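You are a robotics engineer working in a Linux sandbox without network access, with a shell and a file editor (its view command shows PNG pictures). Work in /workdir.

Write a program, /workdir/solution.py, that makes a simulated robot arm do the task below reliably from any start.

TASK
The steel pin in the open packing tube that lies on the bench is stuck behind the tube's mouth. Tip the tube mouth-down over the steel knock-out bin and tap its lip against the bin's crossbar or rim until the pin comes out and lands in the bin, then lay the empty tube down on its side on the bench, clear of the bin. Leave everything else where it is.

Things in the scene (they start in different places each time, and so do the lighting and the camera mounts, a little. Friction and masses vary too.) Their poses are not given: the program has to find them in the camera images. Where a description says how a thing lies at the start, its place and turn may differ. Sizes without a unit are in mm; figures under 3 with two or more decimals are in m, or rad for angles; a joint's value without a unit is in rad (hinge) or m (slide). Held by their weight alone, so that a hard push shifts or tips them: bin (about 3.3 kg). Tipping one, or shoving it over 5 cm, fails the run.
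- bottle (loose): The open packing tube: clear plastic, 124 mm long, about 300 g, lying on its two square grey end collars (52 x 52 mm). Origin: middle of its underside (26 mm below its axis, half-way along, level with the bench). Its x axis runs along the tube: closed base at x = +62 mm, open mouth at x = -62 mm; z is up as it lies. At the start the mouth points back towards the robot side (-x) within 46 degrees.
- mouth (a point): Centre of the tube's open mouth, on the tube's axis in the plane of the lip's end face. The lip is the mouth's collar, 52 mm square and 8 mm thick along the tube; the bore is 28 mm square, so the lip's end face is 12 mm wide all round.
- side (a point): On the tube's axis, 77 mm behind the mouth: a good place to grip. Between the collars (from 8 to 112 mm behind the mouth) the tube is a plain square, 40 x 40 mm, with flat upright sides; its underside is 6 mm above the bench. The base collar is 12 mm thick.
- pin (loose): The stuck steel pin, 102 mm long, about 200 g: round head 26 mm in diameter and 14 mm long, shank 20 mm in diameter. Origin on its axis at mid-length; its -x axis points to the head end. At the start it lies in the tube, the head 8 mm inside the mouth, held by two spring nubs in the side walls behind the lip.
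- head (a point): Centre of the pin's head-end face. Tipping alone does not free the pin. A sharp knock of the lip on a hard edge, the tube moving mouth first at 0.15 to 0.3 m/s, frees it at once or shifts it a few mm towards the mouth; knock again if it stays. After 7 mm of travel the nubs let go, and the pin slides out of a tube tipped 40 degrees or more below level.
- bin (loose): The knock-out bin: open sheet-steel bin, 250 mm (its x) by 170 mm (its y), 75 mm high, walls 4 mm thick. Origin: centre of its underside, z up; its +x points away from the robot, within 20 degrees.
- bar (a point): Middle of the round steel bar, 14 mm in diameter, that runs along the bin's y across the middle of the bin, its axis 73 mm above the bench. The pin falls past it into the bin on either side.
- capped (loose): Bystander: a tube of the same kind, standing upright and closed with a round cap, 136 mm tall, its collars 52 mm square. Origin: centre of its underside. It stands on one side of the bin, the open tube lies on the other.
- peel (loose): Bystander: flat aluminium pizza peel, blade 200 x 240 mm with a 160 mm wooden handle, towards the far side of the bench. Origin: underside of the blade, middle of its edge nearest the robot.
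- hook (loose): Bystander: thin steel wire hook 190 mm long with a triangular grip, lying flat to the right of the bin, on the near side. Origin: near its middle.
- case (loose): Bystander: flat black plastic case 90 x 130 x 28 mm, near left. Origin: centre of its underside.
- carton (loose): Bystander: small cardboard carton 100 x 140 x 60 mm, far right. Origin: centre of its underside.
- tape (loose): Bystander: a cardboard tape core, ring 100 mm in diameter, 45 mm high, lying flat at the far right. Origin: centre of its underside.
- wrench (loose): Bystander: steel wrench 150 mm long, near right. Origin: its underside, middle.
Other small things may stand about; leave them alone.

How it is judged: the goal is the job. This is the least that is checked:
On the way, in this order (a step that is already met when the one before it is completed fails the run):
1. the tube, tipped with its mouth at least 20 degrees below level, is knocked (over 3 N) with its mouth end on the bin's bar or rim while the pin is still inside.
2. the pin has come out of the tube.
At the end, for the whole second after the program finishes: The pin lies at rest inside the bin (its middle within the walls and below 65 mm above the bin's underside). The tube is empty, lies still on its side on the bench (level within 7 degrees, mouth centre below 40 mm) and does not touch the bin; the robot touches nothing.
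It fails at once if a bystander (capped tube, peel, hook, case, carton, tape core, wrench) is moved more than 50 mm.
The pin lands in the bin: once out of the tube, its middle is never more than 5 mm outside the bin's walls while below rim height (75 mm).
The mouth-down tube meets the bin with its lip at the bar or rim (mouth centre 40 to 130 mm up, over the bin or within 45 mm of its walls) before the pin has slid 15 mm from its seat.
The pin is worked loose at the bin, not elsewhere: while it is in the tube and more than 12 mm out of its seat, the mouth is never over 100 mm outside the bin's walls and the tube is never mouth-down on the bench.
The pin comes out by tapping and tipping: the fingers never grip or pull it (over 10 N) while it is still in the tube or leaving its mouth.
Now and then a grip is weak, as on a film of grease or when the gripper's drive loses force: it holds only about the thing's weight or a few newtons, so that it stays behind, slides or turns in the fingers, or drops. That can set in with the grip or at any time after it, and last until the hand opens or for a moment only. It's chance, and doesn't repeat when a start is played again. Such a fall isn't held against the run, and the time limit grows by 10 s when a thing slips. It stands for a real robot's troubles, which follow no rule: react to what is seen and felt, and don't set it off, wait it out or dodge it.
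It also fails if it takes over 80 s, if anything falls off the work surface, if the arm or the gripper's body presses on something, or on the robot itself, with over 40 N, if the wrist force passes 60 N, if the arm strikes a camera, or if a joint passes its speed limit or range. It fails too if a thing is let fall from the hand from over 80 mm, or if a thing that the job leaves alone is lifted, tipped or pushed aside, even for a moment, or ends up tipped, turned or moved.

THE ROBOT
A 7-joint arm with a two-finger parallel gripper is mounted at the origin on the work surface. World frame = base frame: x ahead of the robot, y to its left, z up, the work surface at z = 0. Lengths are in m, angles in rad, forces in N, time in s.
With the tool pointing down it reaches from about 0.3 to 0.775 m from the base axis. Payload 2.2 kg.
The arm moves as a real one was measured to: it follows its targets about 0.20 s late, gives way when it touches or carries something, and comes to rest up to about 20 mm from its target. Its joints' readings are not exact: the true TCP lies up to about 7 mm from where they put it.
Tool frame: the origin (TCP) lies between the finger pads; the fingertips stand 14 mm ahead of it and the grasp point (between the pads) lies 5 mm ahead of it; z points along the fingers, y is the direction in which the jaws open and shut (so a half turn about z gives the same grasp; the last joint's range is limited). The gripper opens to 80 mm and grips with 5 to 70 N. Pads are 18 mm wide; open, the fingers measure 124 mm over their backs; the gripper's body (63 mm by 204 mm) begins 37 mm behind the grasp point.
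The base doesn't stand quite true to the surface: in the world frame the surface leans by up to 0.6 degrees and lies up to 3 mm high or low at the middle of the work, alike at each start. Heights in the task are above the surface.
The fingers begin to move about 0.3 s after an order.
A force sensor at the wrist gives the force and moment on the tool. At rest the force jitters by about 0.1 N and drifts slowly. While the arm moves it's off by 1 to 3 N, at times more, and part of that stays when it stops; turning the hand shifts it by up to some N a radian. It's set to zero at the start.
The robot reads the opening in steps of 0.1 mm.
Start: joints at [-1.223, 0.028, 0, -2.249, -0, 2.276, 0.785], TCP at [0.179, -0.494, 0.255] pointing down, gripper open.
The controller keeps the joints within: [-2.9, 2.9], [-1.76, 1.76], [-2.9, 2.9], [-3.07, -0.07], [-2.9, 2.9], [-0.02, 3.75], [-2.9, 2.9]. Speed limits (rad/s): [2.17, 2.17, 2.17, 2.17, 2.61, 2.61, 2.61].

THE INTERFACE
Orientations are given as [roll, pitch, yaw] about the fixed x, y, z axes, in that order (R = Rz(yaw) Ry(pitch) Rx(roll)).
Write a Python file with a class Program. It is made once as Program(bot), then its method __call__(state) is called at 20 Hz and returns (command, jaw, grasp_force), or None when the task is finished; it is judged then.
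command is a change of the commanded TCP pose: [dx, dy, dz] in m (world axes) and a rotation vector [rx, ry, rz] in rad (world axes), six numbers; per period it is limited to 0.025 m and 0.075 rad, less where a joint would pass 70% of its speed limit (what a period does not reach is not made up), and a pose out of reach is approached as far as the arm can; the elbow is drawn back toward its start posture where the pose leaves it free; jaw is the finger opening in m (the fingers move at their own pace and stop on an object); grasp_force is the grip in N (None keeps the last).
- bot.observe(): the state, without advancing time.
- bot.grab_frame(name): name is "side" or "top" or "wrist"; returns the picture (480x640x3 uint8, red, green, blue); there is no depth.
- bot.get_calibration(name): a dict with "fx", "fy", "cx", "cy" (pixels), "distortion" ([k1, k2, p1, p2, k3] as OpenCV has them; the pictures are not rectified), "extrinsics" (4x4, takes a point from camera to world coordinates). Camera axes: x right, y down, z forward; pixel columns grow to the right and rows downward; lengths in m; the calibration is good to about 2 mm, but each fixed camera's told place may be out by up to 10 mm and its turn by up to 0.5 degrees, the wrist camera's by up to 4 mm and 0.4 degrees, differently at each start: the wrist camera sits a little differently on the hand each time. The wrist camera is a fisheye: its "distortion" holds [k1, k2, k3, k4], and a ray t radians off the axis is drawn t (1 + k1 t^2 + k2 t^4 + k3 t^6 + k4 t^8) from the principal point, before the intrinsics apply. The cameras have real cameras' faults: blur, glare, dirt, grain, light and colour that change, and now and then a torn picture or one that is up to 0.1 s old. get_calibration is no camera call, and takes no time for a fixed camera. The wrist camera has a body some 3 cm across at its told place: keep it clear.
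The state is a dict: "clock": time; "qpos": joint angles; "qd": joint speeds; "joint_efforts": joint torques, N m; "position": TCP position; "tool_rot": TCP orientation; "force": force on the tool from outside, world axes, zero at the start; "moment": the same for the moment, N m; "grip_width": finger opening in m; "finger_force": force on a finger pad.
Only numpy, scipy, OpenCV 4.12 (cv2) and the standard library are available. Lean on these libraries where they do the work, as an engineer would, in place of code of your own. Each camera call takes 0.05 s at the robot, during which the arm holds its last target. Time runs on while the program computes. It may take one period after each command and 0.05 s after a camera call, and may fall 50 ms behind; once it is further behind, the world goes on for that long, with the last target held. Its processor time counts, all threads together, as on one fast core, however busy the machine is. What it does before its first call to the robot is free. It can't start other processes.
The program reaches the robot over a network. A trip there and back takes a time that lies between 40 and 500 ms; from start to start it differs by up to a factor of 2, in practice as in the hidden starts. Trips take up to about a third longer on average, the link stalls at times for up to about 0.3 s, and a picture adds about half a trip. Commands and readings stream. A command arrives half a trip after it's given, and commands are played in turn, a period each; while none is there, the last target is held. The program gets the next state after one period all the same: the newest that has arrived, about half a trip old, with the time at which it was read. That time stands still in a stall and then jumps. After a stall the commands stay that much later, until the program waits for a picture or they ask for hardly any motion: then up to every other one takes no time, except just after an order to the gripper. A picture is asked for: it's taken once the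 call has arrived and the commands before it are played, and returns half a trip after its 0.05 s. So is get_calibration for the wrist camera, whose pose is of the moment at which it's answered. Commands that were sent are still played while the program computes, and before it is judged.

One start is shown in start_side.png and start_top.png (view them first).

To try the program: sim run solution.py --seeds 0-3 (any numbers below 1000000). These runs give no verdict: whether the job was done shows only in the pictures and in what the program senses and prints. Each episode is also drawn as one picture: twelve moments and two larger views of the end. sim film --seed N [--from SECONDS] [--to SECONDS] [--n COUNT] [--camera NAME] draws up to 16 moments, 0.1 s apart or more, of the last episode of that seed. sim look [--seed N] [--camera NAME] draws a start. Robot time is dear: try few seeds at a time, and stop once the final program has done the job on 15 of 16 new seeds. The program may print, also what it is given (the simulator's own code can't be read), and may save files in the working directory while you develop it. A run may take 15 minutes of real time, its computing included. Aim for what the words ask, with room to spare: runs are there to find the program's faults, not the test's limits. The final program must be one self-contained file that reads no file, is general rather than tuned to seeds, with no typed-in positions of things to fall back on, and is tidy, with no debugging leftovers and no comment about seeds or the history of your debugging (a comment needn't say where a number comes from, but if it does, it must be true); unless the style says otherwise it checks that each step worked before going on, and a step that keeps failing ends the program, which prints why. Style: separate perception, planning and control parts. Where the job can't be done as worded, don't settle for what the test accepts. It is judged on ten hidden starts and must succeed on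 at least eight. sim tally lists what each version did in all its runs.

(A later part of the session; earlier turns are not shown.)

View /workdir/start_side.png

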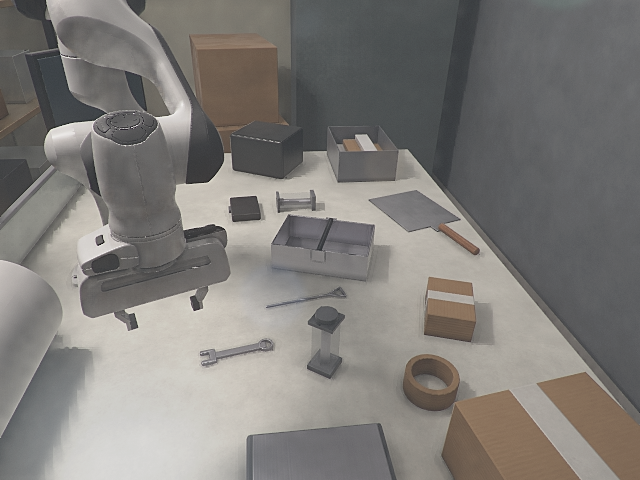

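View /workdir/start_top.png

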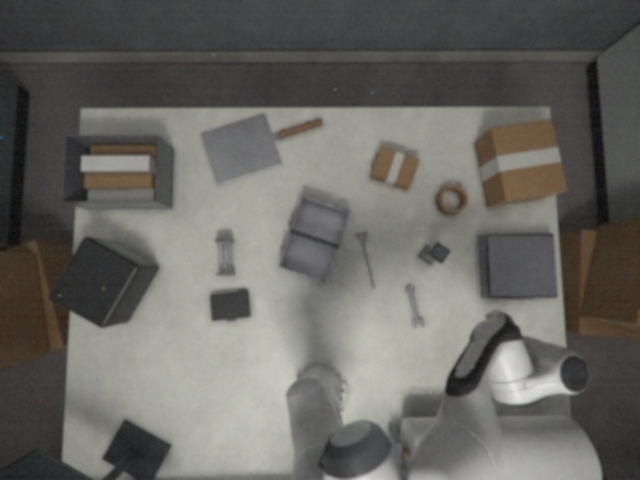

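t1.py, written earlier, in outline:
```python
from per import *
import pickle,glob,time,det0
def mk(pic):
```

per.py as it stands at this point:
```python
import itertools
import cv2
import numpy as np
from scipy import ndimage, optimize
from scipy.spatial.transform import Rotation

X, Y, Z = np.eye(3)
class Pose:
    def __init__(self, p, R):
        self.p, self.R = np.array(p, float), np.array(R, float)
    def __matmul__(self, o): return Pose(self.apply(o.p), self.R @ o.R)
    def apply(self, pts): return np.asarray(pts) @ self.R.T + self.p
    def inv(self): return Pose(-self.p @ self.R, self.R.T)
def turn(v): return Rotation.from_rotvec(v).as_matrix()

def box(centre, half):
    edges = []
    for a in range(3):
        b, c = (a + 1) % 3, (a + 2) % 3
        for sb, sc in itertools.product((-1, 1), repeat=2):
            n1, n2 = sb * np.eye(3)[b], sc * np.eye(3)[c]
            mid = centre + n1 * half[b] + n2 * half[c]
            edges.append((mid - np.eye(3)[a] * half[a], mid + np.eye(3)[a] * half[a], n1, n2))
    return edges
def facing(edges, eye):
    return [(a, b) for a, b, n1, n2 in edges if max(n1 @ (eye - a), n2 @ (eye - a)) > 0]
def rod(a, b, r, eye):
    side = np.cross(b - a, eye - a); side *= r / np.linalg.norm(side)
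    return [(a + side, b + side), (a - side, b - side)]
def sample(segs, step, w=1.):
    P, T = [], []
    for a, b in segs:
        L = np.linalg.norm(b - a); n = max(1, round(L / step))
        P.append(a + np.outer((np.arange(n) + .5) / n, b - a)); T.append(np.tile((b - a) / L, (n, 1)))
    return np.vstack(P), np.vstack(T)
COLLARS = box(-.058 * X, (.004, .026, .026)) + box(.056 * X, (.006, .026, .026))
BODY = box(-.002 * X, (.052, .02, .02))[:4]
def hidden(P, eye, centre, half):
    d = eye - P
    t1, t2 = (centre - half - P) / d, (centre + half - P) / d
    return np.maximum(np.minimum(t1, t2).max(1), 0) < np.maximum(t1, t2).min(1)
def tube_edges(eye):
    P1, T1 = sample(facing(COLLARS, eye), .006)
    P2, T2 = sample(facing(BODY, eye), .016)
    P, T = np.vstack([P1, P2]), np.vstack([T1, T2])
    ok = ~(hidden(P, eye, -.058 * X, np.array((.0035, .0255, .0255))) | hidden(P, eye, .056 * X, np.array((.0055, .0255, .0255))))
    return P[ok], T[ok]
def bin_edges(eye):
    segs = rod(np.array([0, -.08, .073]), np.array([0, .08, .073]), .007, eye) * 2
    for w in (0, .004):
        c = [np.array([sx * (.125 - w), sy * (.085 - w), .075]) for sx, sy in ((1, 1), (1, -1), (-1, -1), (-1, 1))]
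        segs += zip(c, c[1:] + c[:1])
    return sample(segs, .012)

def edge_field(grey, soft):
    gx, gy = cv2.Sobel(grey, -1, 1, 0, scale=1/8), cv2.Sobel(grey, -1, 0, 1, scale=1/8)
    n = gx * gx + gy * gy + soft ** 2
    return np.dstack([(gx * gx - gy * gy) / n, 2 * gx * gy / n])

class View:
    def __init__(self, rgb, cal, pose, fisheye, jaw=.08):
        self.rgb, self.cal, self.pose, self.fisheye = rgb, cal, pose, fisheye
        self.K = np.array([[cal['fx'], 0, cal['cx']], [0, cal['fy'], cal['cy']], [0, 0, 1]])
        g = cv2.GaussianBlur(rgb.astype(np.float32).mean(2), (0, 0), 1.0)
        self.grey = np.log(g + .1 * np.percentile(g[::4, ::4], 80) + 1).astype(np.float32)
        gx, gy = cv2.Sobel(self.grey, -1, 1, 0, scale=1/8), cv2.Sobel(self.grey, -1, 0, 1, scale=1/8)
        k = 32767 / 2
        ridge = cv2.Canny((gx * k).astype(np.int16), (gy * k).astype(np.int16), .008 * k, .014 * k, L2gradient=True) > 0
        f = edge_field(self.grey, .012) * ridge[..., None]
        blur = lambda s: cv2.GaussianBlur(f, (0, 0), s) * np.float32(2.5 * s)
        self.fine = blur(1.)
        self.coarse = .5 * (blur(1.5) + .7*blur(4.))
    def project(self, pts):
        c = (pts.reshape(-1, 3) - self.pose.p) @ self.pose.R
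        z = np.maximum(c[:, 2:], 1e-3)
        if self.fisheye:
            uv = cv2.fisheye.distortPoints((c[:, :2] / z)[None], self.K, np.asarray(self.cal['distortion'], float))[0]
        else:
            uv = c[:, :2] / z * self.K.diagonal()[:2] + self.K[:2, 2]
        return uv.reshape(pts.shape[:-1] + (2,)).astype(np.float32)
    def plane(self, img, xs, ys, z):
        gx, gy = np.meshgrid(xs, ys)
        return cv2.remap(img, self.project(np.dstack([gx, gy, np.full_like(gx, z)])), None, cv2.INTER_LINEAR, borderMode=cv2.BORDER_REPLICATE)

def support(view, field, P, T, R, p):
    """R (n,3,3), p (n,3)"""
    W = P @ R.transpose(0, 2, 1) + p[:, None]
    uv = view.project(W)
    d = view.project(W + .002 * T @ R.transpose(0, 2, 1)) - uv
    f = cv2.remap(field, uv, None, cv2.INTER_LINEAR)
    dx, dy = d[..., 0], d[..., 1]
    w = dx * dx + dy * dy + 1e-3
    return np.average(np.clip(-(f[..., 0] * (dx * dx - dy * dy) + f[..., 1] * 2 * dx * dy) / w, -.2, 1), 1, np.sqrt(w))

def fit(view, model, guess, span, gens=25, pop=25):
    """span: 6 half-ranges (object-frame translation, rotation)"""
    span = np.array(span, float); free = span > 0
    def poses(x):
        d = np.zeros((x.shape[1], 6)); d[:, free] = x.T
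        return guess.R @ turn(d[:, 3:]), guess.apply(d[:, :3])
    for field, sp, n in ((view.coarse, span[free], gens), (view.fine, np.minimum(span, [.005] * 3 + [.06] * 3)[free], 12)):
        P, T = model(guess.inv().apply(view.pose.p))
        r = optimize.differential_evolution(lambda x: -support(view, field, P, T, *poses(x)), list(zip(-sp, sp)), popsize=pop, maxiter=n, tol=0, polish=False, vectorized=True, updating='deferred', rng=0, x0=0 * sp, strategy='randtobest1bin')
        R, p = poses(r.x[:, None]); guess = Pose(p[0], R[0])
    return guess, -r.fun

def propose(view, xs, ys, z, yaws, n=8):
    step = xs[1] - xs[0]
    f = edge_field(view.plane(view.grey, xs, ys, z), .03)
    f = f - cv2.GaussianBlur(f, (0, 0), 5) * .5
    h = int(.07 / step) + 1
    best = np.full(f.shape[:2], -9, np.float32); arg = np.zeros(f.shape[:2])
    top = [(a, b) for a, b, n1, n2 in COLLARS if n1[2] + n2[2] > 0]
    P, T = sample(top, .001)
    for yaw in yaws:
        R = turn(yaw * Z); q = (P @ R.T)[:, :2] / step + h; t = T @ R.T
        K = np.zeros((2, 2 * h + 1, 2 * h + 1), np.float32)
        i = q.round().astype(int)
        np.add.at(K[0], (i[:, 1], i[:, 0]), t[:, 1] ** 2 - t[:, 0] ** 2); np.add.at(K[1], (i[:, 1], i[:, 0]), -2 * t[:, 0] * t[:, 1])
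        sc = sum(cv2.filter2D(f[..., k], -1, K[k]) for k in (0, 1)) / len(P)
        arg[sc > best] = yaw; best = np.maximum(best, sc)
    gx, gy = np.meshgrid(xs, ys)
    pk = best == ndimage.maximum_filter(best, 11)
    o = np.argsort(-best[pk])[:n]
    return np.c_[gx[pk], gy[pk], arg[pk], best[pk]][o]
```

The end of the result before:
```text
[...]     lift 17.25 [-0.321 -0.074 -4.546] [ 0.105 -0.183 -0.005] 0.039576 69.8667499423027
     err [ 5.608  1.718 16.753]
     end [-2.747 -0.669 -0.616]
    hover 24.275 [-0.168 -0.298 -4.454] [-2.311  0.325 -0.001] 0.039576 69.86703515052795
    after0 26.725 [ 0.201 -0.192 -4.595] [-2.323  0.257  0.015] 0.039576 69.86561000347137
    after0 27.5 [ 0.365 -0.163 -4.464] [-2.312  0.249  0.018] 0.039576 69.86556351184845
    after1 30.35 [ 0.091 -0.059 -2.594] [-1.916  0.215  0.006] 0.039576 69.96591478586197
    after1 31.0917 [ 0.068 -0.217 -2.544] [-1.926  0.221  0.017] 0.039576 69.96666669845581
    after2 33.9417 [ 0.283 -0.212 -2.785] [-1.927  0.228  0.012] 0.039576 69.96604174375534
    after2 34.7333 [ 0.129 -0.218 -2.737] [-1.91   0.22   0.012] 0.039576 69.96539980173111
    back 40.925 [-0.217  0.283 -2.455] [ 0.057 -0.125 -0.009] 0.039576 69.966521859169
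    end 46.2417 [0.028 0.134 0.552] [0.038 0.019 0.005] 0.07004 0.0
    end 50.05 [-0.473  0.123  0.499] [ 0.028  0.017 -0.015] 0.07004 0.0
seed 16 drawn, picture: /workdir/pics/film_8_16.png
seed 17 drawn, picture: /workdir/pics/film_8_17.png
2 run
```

```bash
cd /workdir; cat > v2.py <<'E'
import pickle,glob,cv2,numpy as np
np.set_printoptions(precision=4,suppress=True,linewidth=170)
rows=[]
for f in sorted(glob.glob('data/p2_*')):
    log,pics=pickle.load(open(f,'rb'));r=[]
    for n,im,c,st,m in pics:
        if n!='wrist':continue
        im=im.astype(np.float32); im=np.clip(im*200/np.percentile(im,95),0,255).astype(np.uint8)
        r.append(cv2.putText(im[...,::-1].copy(),m,(10,30),0,1,(0,0,255)))
    rows+=[np.hstack([r[1],r[4],r[5]]),np.hstack([r[8],r[9],r[11]])]
    for st,c,m in log:
        if m in('knock0','knock1') and (abs(st['qd']).max()>.1): print(m,'%.3f'%st['clock'],c[:3],st['position'],st['force'].round(1))
cv2.imwrite('m.png',np.vstack(rows))
E
python3 v2.py
```

View /workdir/m.png

```text
knock0 22.758 [0.6193 0.022  0.1838] [0.6128 0.019  0.203 ] [ 0.1  1.3 -2.9]
knock0 22.808 [0.6193 0.022  0.1934] [0.6121 0.0193 0.1981] [ 0.7  1.2 -1.5]
knock0 22.825 [0.6193 0.022  0.2022] [0.6119 0.0194 0.196 ] [ 1.   1.4 -3. ]
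knock0 22.917 [0.6193 0.022  0.2086] [0.6104 0.0196 0.1814] [ 1.8  1.4 -2.6]
knock0 22.958 [0.6193 0.022  0.2111] [0.6095 0.0199 0.1739] [-0.2  1.3 -4.2]
knock0 23.017 [0.6165 0.0223 0.212 ] [0.6083 0.0204 0.1645] [-0.6  0.5 -5.4]
knock0 23.050 [0.6095 0.0232 0.2141] [0.6077 0.0208 0.1602] [-0.4  0.4 -6.7]
knock0 23.108 [0.5998 0.0245 0.217 ] [0.6073 0.0213 0.1553] [-0.9  0.7 -7.1]
knock0 23.267 [0.5724 0.0281 0.2253] [0.6119 0.0198 0.16  ] [ 0.5  0.  -4.8]
knock0 23.308 [0.5697 0.0284 0.2261] [0.614  0.0194 0.1649] [ 0.4 -0.5 -4.4]
knock0 23.358 [0.5697 0.0284 0.2261] [0.6162 0.019  0.172 ] [ 0.9 -0.1 -4.3]
knock0 23.408 [0.5697 0.0284 0.2261] [0.6178 0.0186 0.1792] [ 1.5 -1.3 -2.9]
knock0 23.467 [0.5697 0.0284 0.2261] [0.6186 0.0185 0.1868] [ 1.7  0.4 -2.1]
knock0 23.500 [0.5697 0.0284 0.2261] [0.6182 0.0185 0.1904] [ 2.  -0.5 -3.6]
knock0 23.567 [0.5697 0.0284 0.2261] [0.6143 0.0192 0.1961] [ 1.9 -0.6 -3.6]
knock0 23.617 [0.5697 0.0284 0.2261] [0.6088 0.0201 0.1994] [ 1.8  0.5 -3.8]
knock0 23.658 [0.5697 0.0284 0.2261] [0.6031 0.021  0.2017] [ 1.8  0.  -3.9]
knock0 23.708 [0.5697 0.0284 0.2261] [0.5957 0.0218 0.204 ] [ 0.4  0.  -4.2]
knock0 23.767 [0.5697 0.0284 0.2261] [0.5877 0.0224 0.2061] [-2.2  0.7 -4.1]
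knock0 23.808 [0.5697 0.0284 0.2261] [0.5831 0.0225 0.2072] [-1.4  1.  -4.4]
knock0 23.850 [0.5697 0.0284 0.2261] [0.5795 0.0226 0.208 ] [-0.1  1.2 -4.2]
knock0 23.908 [0.5697 0.0284 0.2261] [0.5759 0.0228 0.2089] [-0.1  1.2 -4.5]
knock1 25.783 [0.6193 0.022  0.2151] [0.5873 0.0215 0.2168] [-0.4  0.2 -3.9]
knock1 25.825 [0.6193 0.022  0.2041] [0.5932 0.0207 0.2185] [ 0.2  1.3 -4. ]
knock1 25.850 [0.6193 0.022  0.1931] [0.5964 0.0204 0.2193] [ 1.6  1.4 -4.2]
knock1 25.925 [0.6193 0.022  0.1821] [0.6039 0.02   0.22  ] [ 1.6  1.1 -4. ]
knock1 25.983 [0.6193 0.022  0.1711] [0.6073 0.0199 0.2194] [ 1.1  0.8 -3.8]
knock1 26.025 [0.6193 0.022  0.1601] [0.6087 0.02   0.2185] [ 0.6  0.5 -4.4]
knock1 26.075 [0.6193 0.022  0.1601] [0.6097 0.0199 0.2173] [ 0.2  0.8 -4.5]
knock1 26.233 [0.6193 0.022  0.1702] [0.6098 0.0195 0.2114] [ 0.4  0.1 -2.5]
knock1 26.283 [0.6193 0.022  0.1802] [0.6094 0.0192 0.2067] [ 0.5 -0.5 -2.4]
knock1 26.325 [0.6193 0.022  0.191 ] [0.6091 0.0189 0.2013] [ 1.1  1.3 -3. ]
knock1 26.350 [0.6193 0.022  0.201 ] [0.6088 0.0188 0.1974] [ 1.6  1.1 -4.1]
knock1 26.442 [0.6193 0.022  0.2083] [0.6078 0.0188 0.1802] [-0.5  1.2 -3.2]
knock1 26.492 [0.6193 0.022  0.2111] [0.6072 0.0191 0.17  ] [ 0.4  1.  -5.1]
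knock1 26.525 [0.6165 0.0223 0.212 ] [0.6068 0.0194 0.1639] [ 0.6  0.3 -6.3]
knock1 26.592 [0.6095 0.0232 0.2141] [0.6064 0.0201 0.1547] [ 0.1  2.2 -6.6]
knock1 26.633 [0.5998 0.0245 0.217 ] [0.6065 0.0203 0.1514] [-0.4  2.  -6.8]
knock1 26.733 [0.5795 0.0271 0.2231] [0.6091 0.0193 0.1521] [-0.2  0.3 -7.2]
knock1 26.783 [0.5724 0.0281 0.2253] [0.6118 0.0186 0.1565] [ 0.7  1.  -5.8]
knock1 26.842 [0.5697 0.0284 0.2261] [0.6149 0.018  0.1646] [ 0.8  1.1 -4.8]
knock1 26.867 [0.5697 0.0284 0.2261] [0.6161 0.018  0.1687] [ 0.7  0.5 -4.3]
knock1 26.917 [0.5697 0.0284 0.2261] [0.6182 0.018  0.1768] [ 1.6  0.3 -5.1]
knock1 26.950 [0.5697 0.0284 0.2261] [0.619  0.0181 0.1819] [-0.1  0.2 -3.7]
knock1 27.033 [0.5697 0.0284 0.2261] [0.6186 0.0189 0.1926] [ 2.   1.6 -3.6]
knock1 27.075 [0.5697 0.0284 0.2261] [0.616  0.0196 0.1964] [ 2.1  0.7 -4.3]
knock1 27.117 [0.5697 0.0284 0.2261] [0.6116 0.0204 0.1994] [ 1.6  1.6 -2.9]
knock1 27.183 [0.5697 0.0284 0.2261] [0.6023 0.0218 0.203 ] [ 0.5  0.3 -4.4]
knock1 27.233 [0.5697 0.0284 0.2261] [0.5947 0.0225 0.2051] [-0.9 -0.7 -4.1]
knock1 27.283 [0.5697 0.0284 0.2261] [0.5879 0.0228 0.2066] [-1.8  1.4 -5.3]
knock1 27.333 [0.5697 0.0284 0.2261] [0.5824 0.0228 0.2077] [-1.8  1.2 -4. ]
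knock1 27.392 [0.5697 0.0284 0.2261] [0.5778 0.0228 0.2086] [-1.4  0.9 -4.4]
knock1 27.442 [0.5697 0.0284 0.2261] [0.5751 0.0229 0.2092] [-0.5  0.2 -4.5]
knock0 25.117 [ 0.6828 -0.1113  0.1957] [ 0.6781 -0.1118  0.2038] [ 0.5  0.7 -2. ]
knock0 25.142 [ 0.6828 -0.1113  0.2045] [ 0.6775 -0.1116  0.2005] [ 1.2  0.7 -2. ]
knock0 25.192 [ 0.6828 -0.1113  0.2109] [ 0.6764 -0.1113  0.1926] [ 0.3 -0.6 -2.8]
knock0 25.267 [ 0.6828 -0.1113  0.2134] [ 0.6749 -0.1109  0.1784] [ -3.1 -14.2  20.5]
knock0 25.317 [ 0.6801 -0.1109  0.2142] [ 0.676  -0.1105  0.1778] [-3.3 -0.6  9.1]
knock0 25.767 [ 0.6332 -0.1053  0.2284] [ 0.6813 -0.1123  0.1902] [ 0.2  0.4 -4.6]
knock0 25.808 [ 0.6332 -0.1053  0.2284] [ 0.6813 -0.1127  0.193 ] [ 0.7  0.1 -4.8]
knock0 25.867 [ 0.6332 -0.1053  0.2284] [ 0.679  -0.1129  0.1967] [ 0.7 -0.7 -4.6]
knock0 25.900 [ 0.6332 -0.1053  0.2284] [ 0.6763 -0.113   0.1986] [ 1.1 -1.  -4.9]
knock0 25.958 [ 0.6332 -0.1053  0.2284] [ 0.6698 -0.1129  0.2021] [ 0.9 -1.1 -5. ]
knock0 26.017 [ 0.6332 -0.1053  0.2284] [ 0.6617 -0.1132  0.2055] [ 0.7 -0.4 -3.7]
knock0 26.050 [ 0.6332 -0.1053  0.2284] [ 0.657  -0.1135  0.2073] [ 0.5  0.7 -3.3]
knock0 26.100 [ 0.6332 -0.1053  0.2284] [ 0.6506 -0.1141  0.2097] [ 0.1 -1.3 -5.2]
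knock0 26.142 [ 0.6332 -0.1053  0.2284] [ 0.6462 -0.1145  0.2114] [-0.4 -1.2 -5.1]
knock0 26.208 [ 0.6332 -0.1053  0.2284] [ 0.6409 -0.1149  0.2132] [ 0.4 -0.3 -4.7]
knock1 28.142 [ 0.6828 -0.1113  0.2174] [ 0.6443 -0.1115  0.217 ] [-1.2 -0.3 -4.2]
knock1 28.167 [ 0.6828 -0.1113  0.2064] [ 0.6479 -0.1117  0.2182] [-0.7 -0.4 -5.1]
knock1 28.233 [ 0.6828 -0.1113  0.1954] [ 0.6578 -0.1118  0.2207] [ 1.7  0.3 -5.1]
knock1 28.292 [ 0.6828 -0.1113  0.1844] [ 0.665  -0.1112  0.2216] [ 0.7  0.3 -4.2]
knock1 28.342 [ 0.6828 -0.1113  0.1734] [ 0.6693 -0.1105  0.2212] [ 0.3  0.4 -4.5]
knock1 28.392 [ 0.6828 -0.1113  0.1624] [ 0.6722 -0.11    0.2201] [ 0.1  0.3 -4.6]
knock1 28.450 [ 0.6828 -0.1113  0.1624] [ 0.6742 -0.1098  0.2185] [ 0.6  0.8 -5. ]
knock1 28.617 [ 0.6828 -0.1113  0.1825] [ 0.6756 -0.1113  0.2128] [ 0.3  0.1 -3.3]
knock1 28.700 [ 0.6828 -0.1113  0.1933] [ 0.6745 -0.1117  0.2049] [ 0.8 -0.8 -3.2]
knock1 28.750 [ 0.6828 -0.1113  0.2033] [ 0.6738 -0.1121  0.1974] [-0.3 -1.3 -4. ]
knock1 28.783 [ 0.6828 -0.1113  0.2106] [ 0.6734 -0.1122  0.1913] [ 0.1 -1.7 -4.2]
knock1 28.850 [ 0.6828 -0.1113  0.2134] [ 0.6726 -0.1125  0.1778] [-2.8 -8.2 30.7]
knock1 28.900 [ 0.6801 -0.1109  0.2142] [ 0.6737 -0.1116  0.1775] [-5.1 -0.  15.3]
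knock1 28.917 [ 0.673  -0.1101  0.2164] [ 0.6738 -0.1117  0.1775] [-4.2  0.  12.6]
knock1 29.300 [ 0.6332 -0.1053  0.2284] [ 0.6801 -0.1128  0.1884] [ 0.5  0.6 -2.8]
knock1 29.350 [ 0.6332 -0.1053  0.2284] [ 0.6811 -0.113   0.1924] [ 0.1  0.4 -2.5]
knock1 29.400 [ 0.6332 -0.1053  0.2284] [ 0.6812 -0.1129  0.1962] [ 1.  -0.6 -2. ]
knock1 29.450 [ 0.6332 -0.1053  0.2284] [ 0.6795 -0.1126  0.1995] [ 1.3  0.3 -2.2]
knock1 29.475 [ 0.6332 -0.1053  0.2284] [ 0.6779 -0.1125  0.2012] [ 2.4 -0.7 -3.1]
knock1 29.550 [ 0.6332 -0.1053  0.2284] [ 0.67   -0.1122  0.206 ] [ 0.7  0.8 -2.1]
knock1 29.583 [ 0.6332 -0.1053  0.2284] [ 0.6656 -0.1122  0.2081] [ 0.4 -0.3 -3.1]
knock1 29.650 [ 0.6332 -0.1053  0.2284] [ 0.6565 -0.1127  0.2121] [-0.  -0.3 -2.8]
knock1 29.700 [ 0.6332 -0.1053  0.2284] [ 0.6504 -0.1134  0.2145] [-0.6 -0.5 -1.1]
knock1 29.742 [ 0.6332 -0.1053  0.2284] [ 0.6463 -0.114   0.2161] [-1.  -0.1 -1.5]
knock1 29.800 [ 0.6332 -0.1053  0.2284] [ 0.6418 -0.1143  0.2175] [-0.4 -0.8 -2.2]
```

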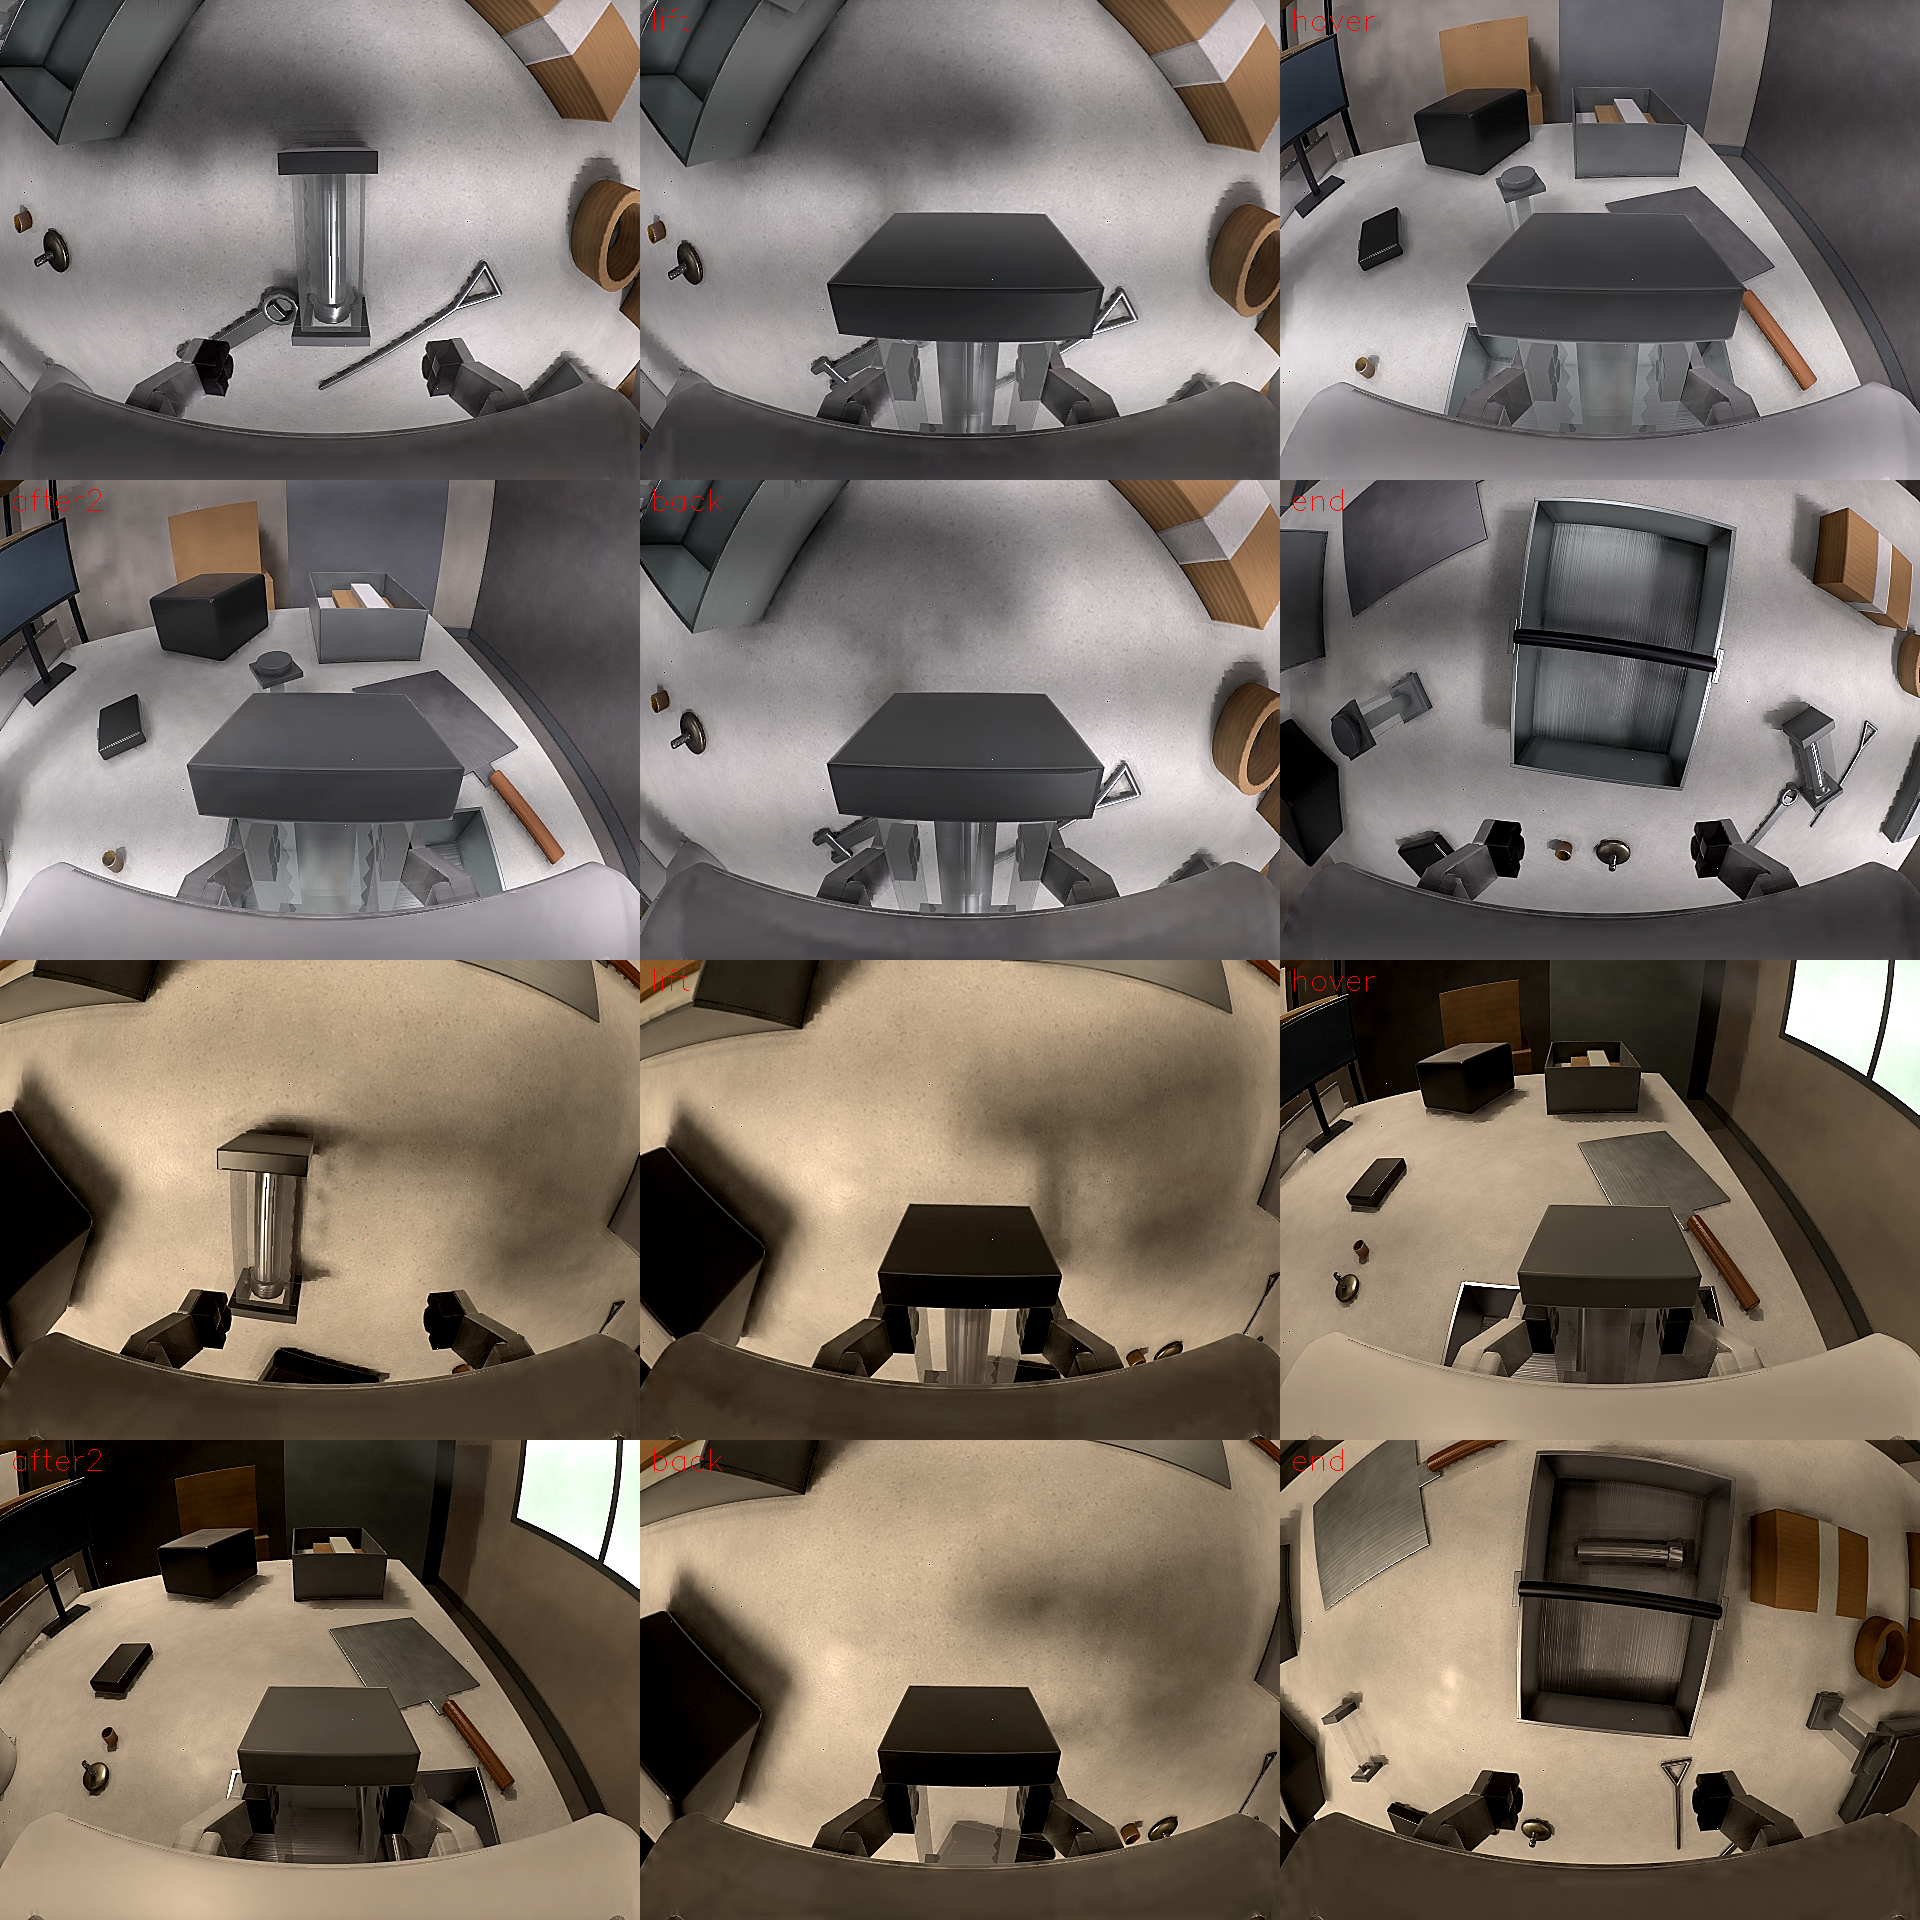

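```bash
cd /workdir; cat > t2.py <<'E'
from t1 import *
cases=[]
for f,i,g in(('p2_598_36',2,(.491,-.233,.033,.55)),('p2_658_-84',2,(.475,.362,.03,.155)),('p2_658_-84',1,(.475,.362,.03,.155)),('p1_658_-84',4,(.475,.362,.03,.155))):
    v=mk(pickle.load(open(f'data/{f}.pkl','rb'))[1][i]);G=Pose(g[:3],turn(g[3]*Z))
    for k in range(2):
        G,s=fit(v,tube_edges,G,[.008,.008,.008,0,0,.1],40,60);print(f,G.p,yaw(G),s)
    e=((v.fine**2).sum(2)**.5*255).clip(0,255).astype(np.uint8)
    cases.append(np.hstack([draw(v,[(tube_edges,G)]),cv2.cvtColor(e,cv2.COLOR_GRAY2BGR)]))
cv2.imwrite('m.png',np.vstack(cases[:3]))
E
python3 t2.py
```

View /workdir/m.png

```text
p2_598_36 [ 0.492 -0.232  0.035] 0.5496985602238961 0.6648526191711426
p2_598_36 [ 0.492 -0.232  0.035] 0.5508814524948972 0.6696364879608154
p2_658_-84 [0.476 0.363 0.026] 0.16564238967666237 0.6797240376472473
p2_658_-84 [0.476 0.363 0.026] 0.16272066995521633 0.6771953105926514
p2_658_-84 [0.487 0.354 0.017] 0.16028250570722813 0.5064451694488525
p2_658_-84 [0.483 0.362 0.01 ] 0.16770061606292533 0.5283958315849304
p1_658_-84 [0.486 0.355 0.017] 0.18025569144917308 0.5029332637786865
p1_658_-84 [0.484 0.362 0.011] 0.1683436867252911 0.5309410095214844
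```

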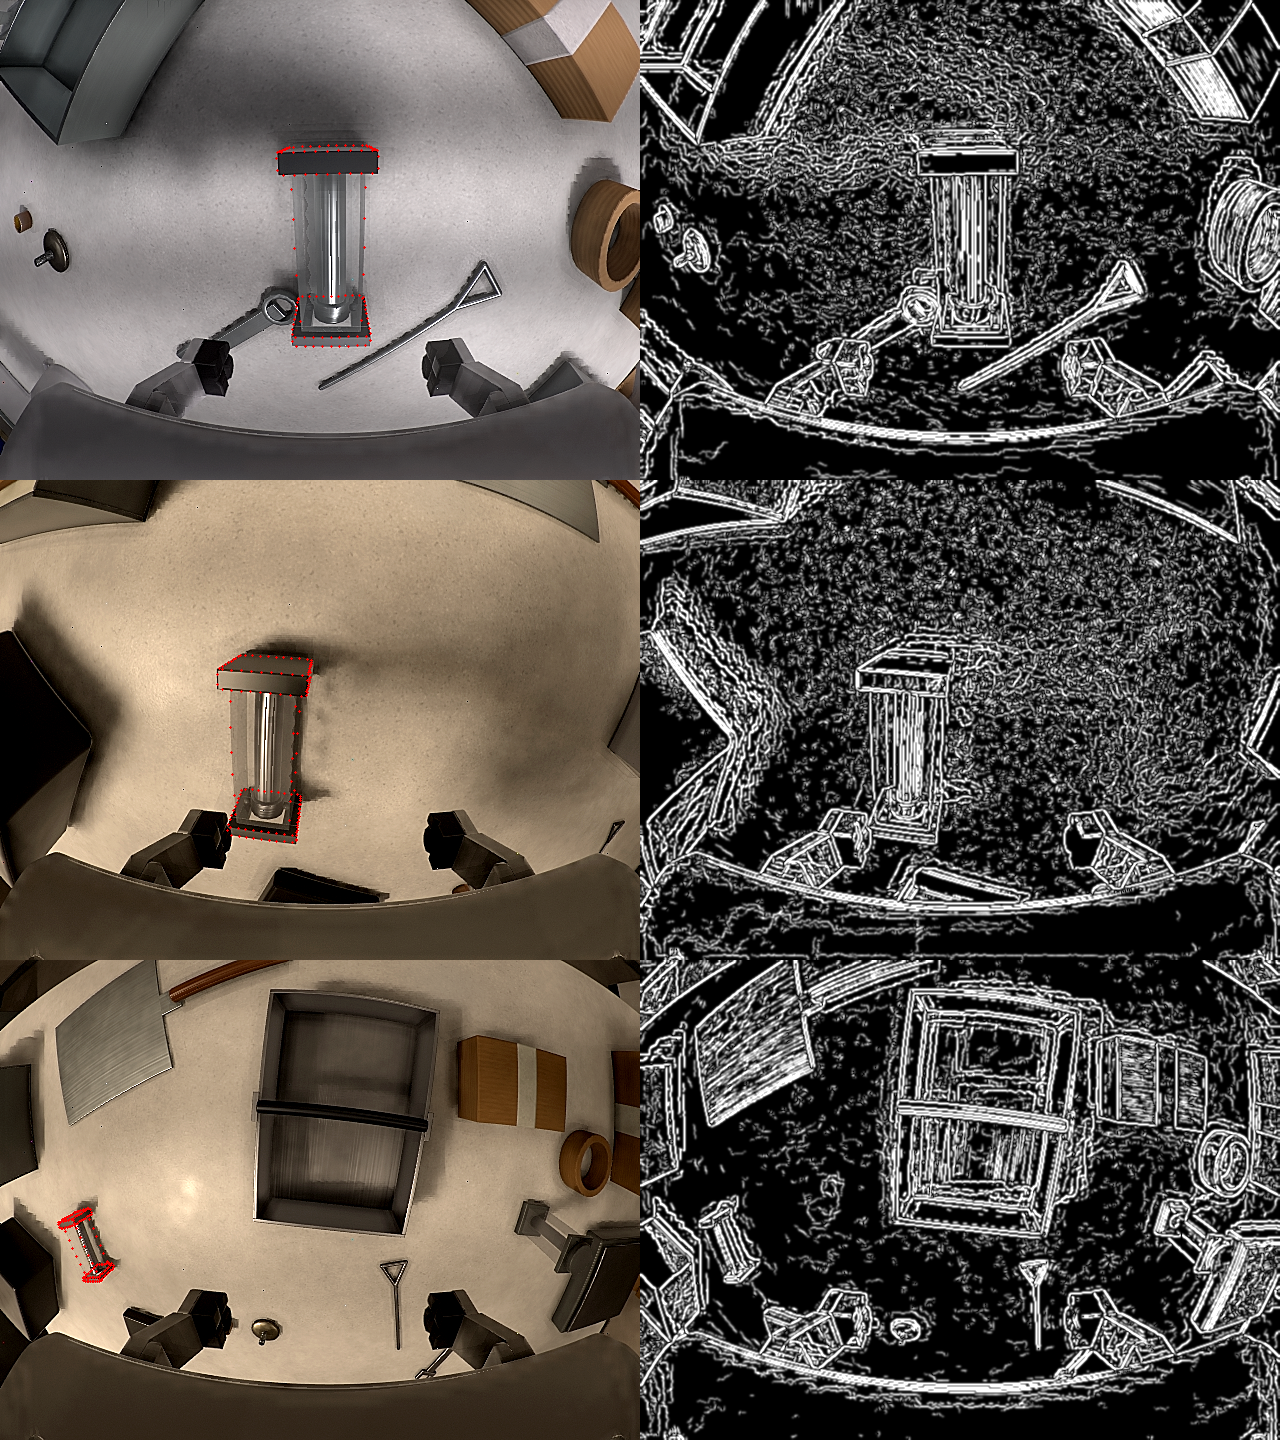

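```bash
cd /workdir; python3 - <<'E'
s=open('per.py').read()
s=s.replace("class View:","PAR=dict(soft=.04,lo=.012,sig=1.,c1=1.5,c2=4.,strat='randtobest1bin',rec=.9)\nclass View:")
s=s.replace("(0, 0), 1.0)","(0, 0), PAR['sig'])").replace(".008 * k, .014 * k","PAR['lo'] * k, 1.6*PAR['lo'] * k").replace("edge_field(self.grey, .012)","edge_field(self.grey, PAR['soft'])")
s=s.replace("blur(1.5) + .7*blur(4.)","blur(PAR['c1']) + .7*blur(PAR['c2'])").replace("strategy='randtobest1bin'","strategy=PAR['strat'],recombination=PAR['rec']")
s=s.replace("        return guess.R @ turn(d[:, 3:]), guess.apply(d[:, :3])","        eye = guess.inv().apply(view.pose.p)\n        d[:, :2] += np.outer(d[:, 2], eye[:2] / eye[2])\n        return guess.R @ turn(d[:, 3:]), guess.apply(d[:, :3])")
open('per.py','w').write(s)
E
cat > t3.py <<'E'
from t1 import *
import per
from multiprocessing import Pool
C=[('p2_598_36',2,(.492,-.232,.035,.55)),('p2_658_-84',2,(.476,.363,.026,.163)),
('p1_446_-28',6,(.362,-.336,.034,.44)),('p1_446_-28',7,(.363,-.334,.034,.44)),('p1_530_-4',6,(.562,-.308,.032,-.82)),('p1_530_-4',7,(.562,-.305,.032,-.813)),('p1_598_36',6,(.491,-.234,.035,.55)),('p1_598_36',7,(.492,-.231,.035,.55)),('p1_658_-84',6,(.477,.361,.029,.155)),('p1_658_-84',7,(.474,.362,.028,.156))]
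PICS=[pickle.load(open(f'data/{f}.pkl','rb'))[1][i] for f,i,g in C]
def ev(a):
    par,gens,pop=a;per.PAR.update(dict(soft=.04,lo=.012,sig=1.,c1=1.5,c2=4.,strat='randtobest1bin',rec=.9));per.PAR.update(par);rng=np.random.default_rng(0);ok=[];good=[];bad=[0];t0=time.process_time()
    for pic,(f,i,g) in zip(PICS,C):
        v=mk(pic)
        for k in range(6):
            h=g+rng.uniform(-1,1,4)*[.012,.012,.01,.12]
            G,s=fit(v,tube_edges,Pose(h[:3],turn(h[3]*Z)),[.02,.02,.014,0,0,.17],gens,pop)
            o=np.linalg.norm(G.p-g[:3])<.005;ok.append(o);(good if o else bad).append(s)
    return a,round(np.mean(ok),2),np.round([min(good),np.mean(good),max(bad)],2),round((time.process_time()-t0)/60,3)
A=[({},25,25),({'soft':.02},25,25),({'soft':.07},25,25),({'soft':.12},25,25),({'sig':1.4,'soft':.03},25,25),({'c1':2,'c2':6},25,25),({'c1':1.2,'c2':2.5},25,25),({'strat':'best1bin'},25,25),({'strat':'rand1bin'},25,25),({},12,50),({'rec':.5},25,25),({'lo':.02},25,25)]
for r in Pool(4).map(ev,A):print(r)
E
OMP_NUM_THREADS=1 OPENBLAS_NUM_THREADS=1 python3 t3.py
```

```text
(({}, 25, 25), np.float64(0.97), array([0.56, 0.63, 0.56]), 0.065)
(({'soft': 0.02}, 25, 25), np.float64(0.93), array([0.61, 0.67, 0.6 ]), 0.066)
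(({'soft': 0.07}, 25, 25), np.float64(0.95), array([0.47, 0.57, 0.51]), 0.065)
(({'soft': 0.12}, 25, 25), np.float64(0.97), array([0.34, 0.47, 0.4 ]), 0.064)
(({'sig': 1.4, 'soft': 0.03}, 25, 25), np.float64(0.97), array([0.52, 0.6 , 0.55]), 0.066)
(({'c1': 2, 'c2': 6}, 25, 25), np.float64(1.0), array([0.56, 0.63, 0.  ]), 0.064)
(({'c1': 1.2, 'c2': 2.5}, 25, 25), np.float64(0.95), array([0.56, 0.63, 0.56]), 0.063)
(({'strat': 'best1bin'}, 25, 25), np.float64(0.95), array([0.56, 0.63, 0.56]), 0.065)
(({'strat': 'rand1bin'}, 25, 25), np.float64(0.92), array([0.51, 0.61, 0.55]), 0.064)
(({}, 12, 50), np.float64(0.92), array([0.56, 0.63, 0.56]), 0.088)
(({'rec': 0.5}, 25, 25), np.float64(0.93), array([0.56, 0.63, 0.55]), 0.067)
(({'lo': 0.02}, 25, 25), np.float64(0.9), array([0.56, 0.63, 0.56]), 0.065)
```

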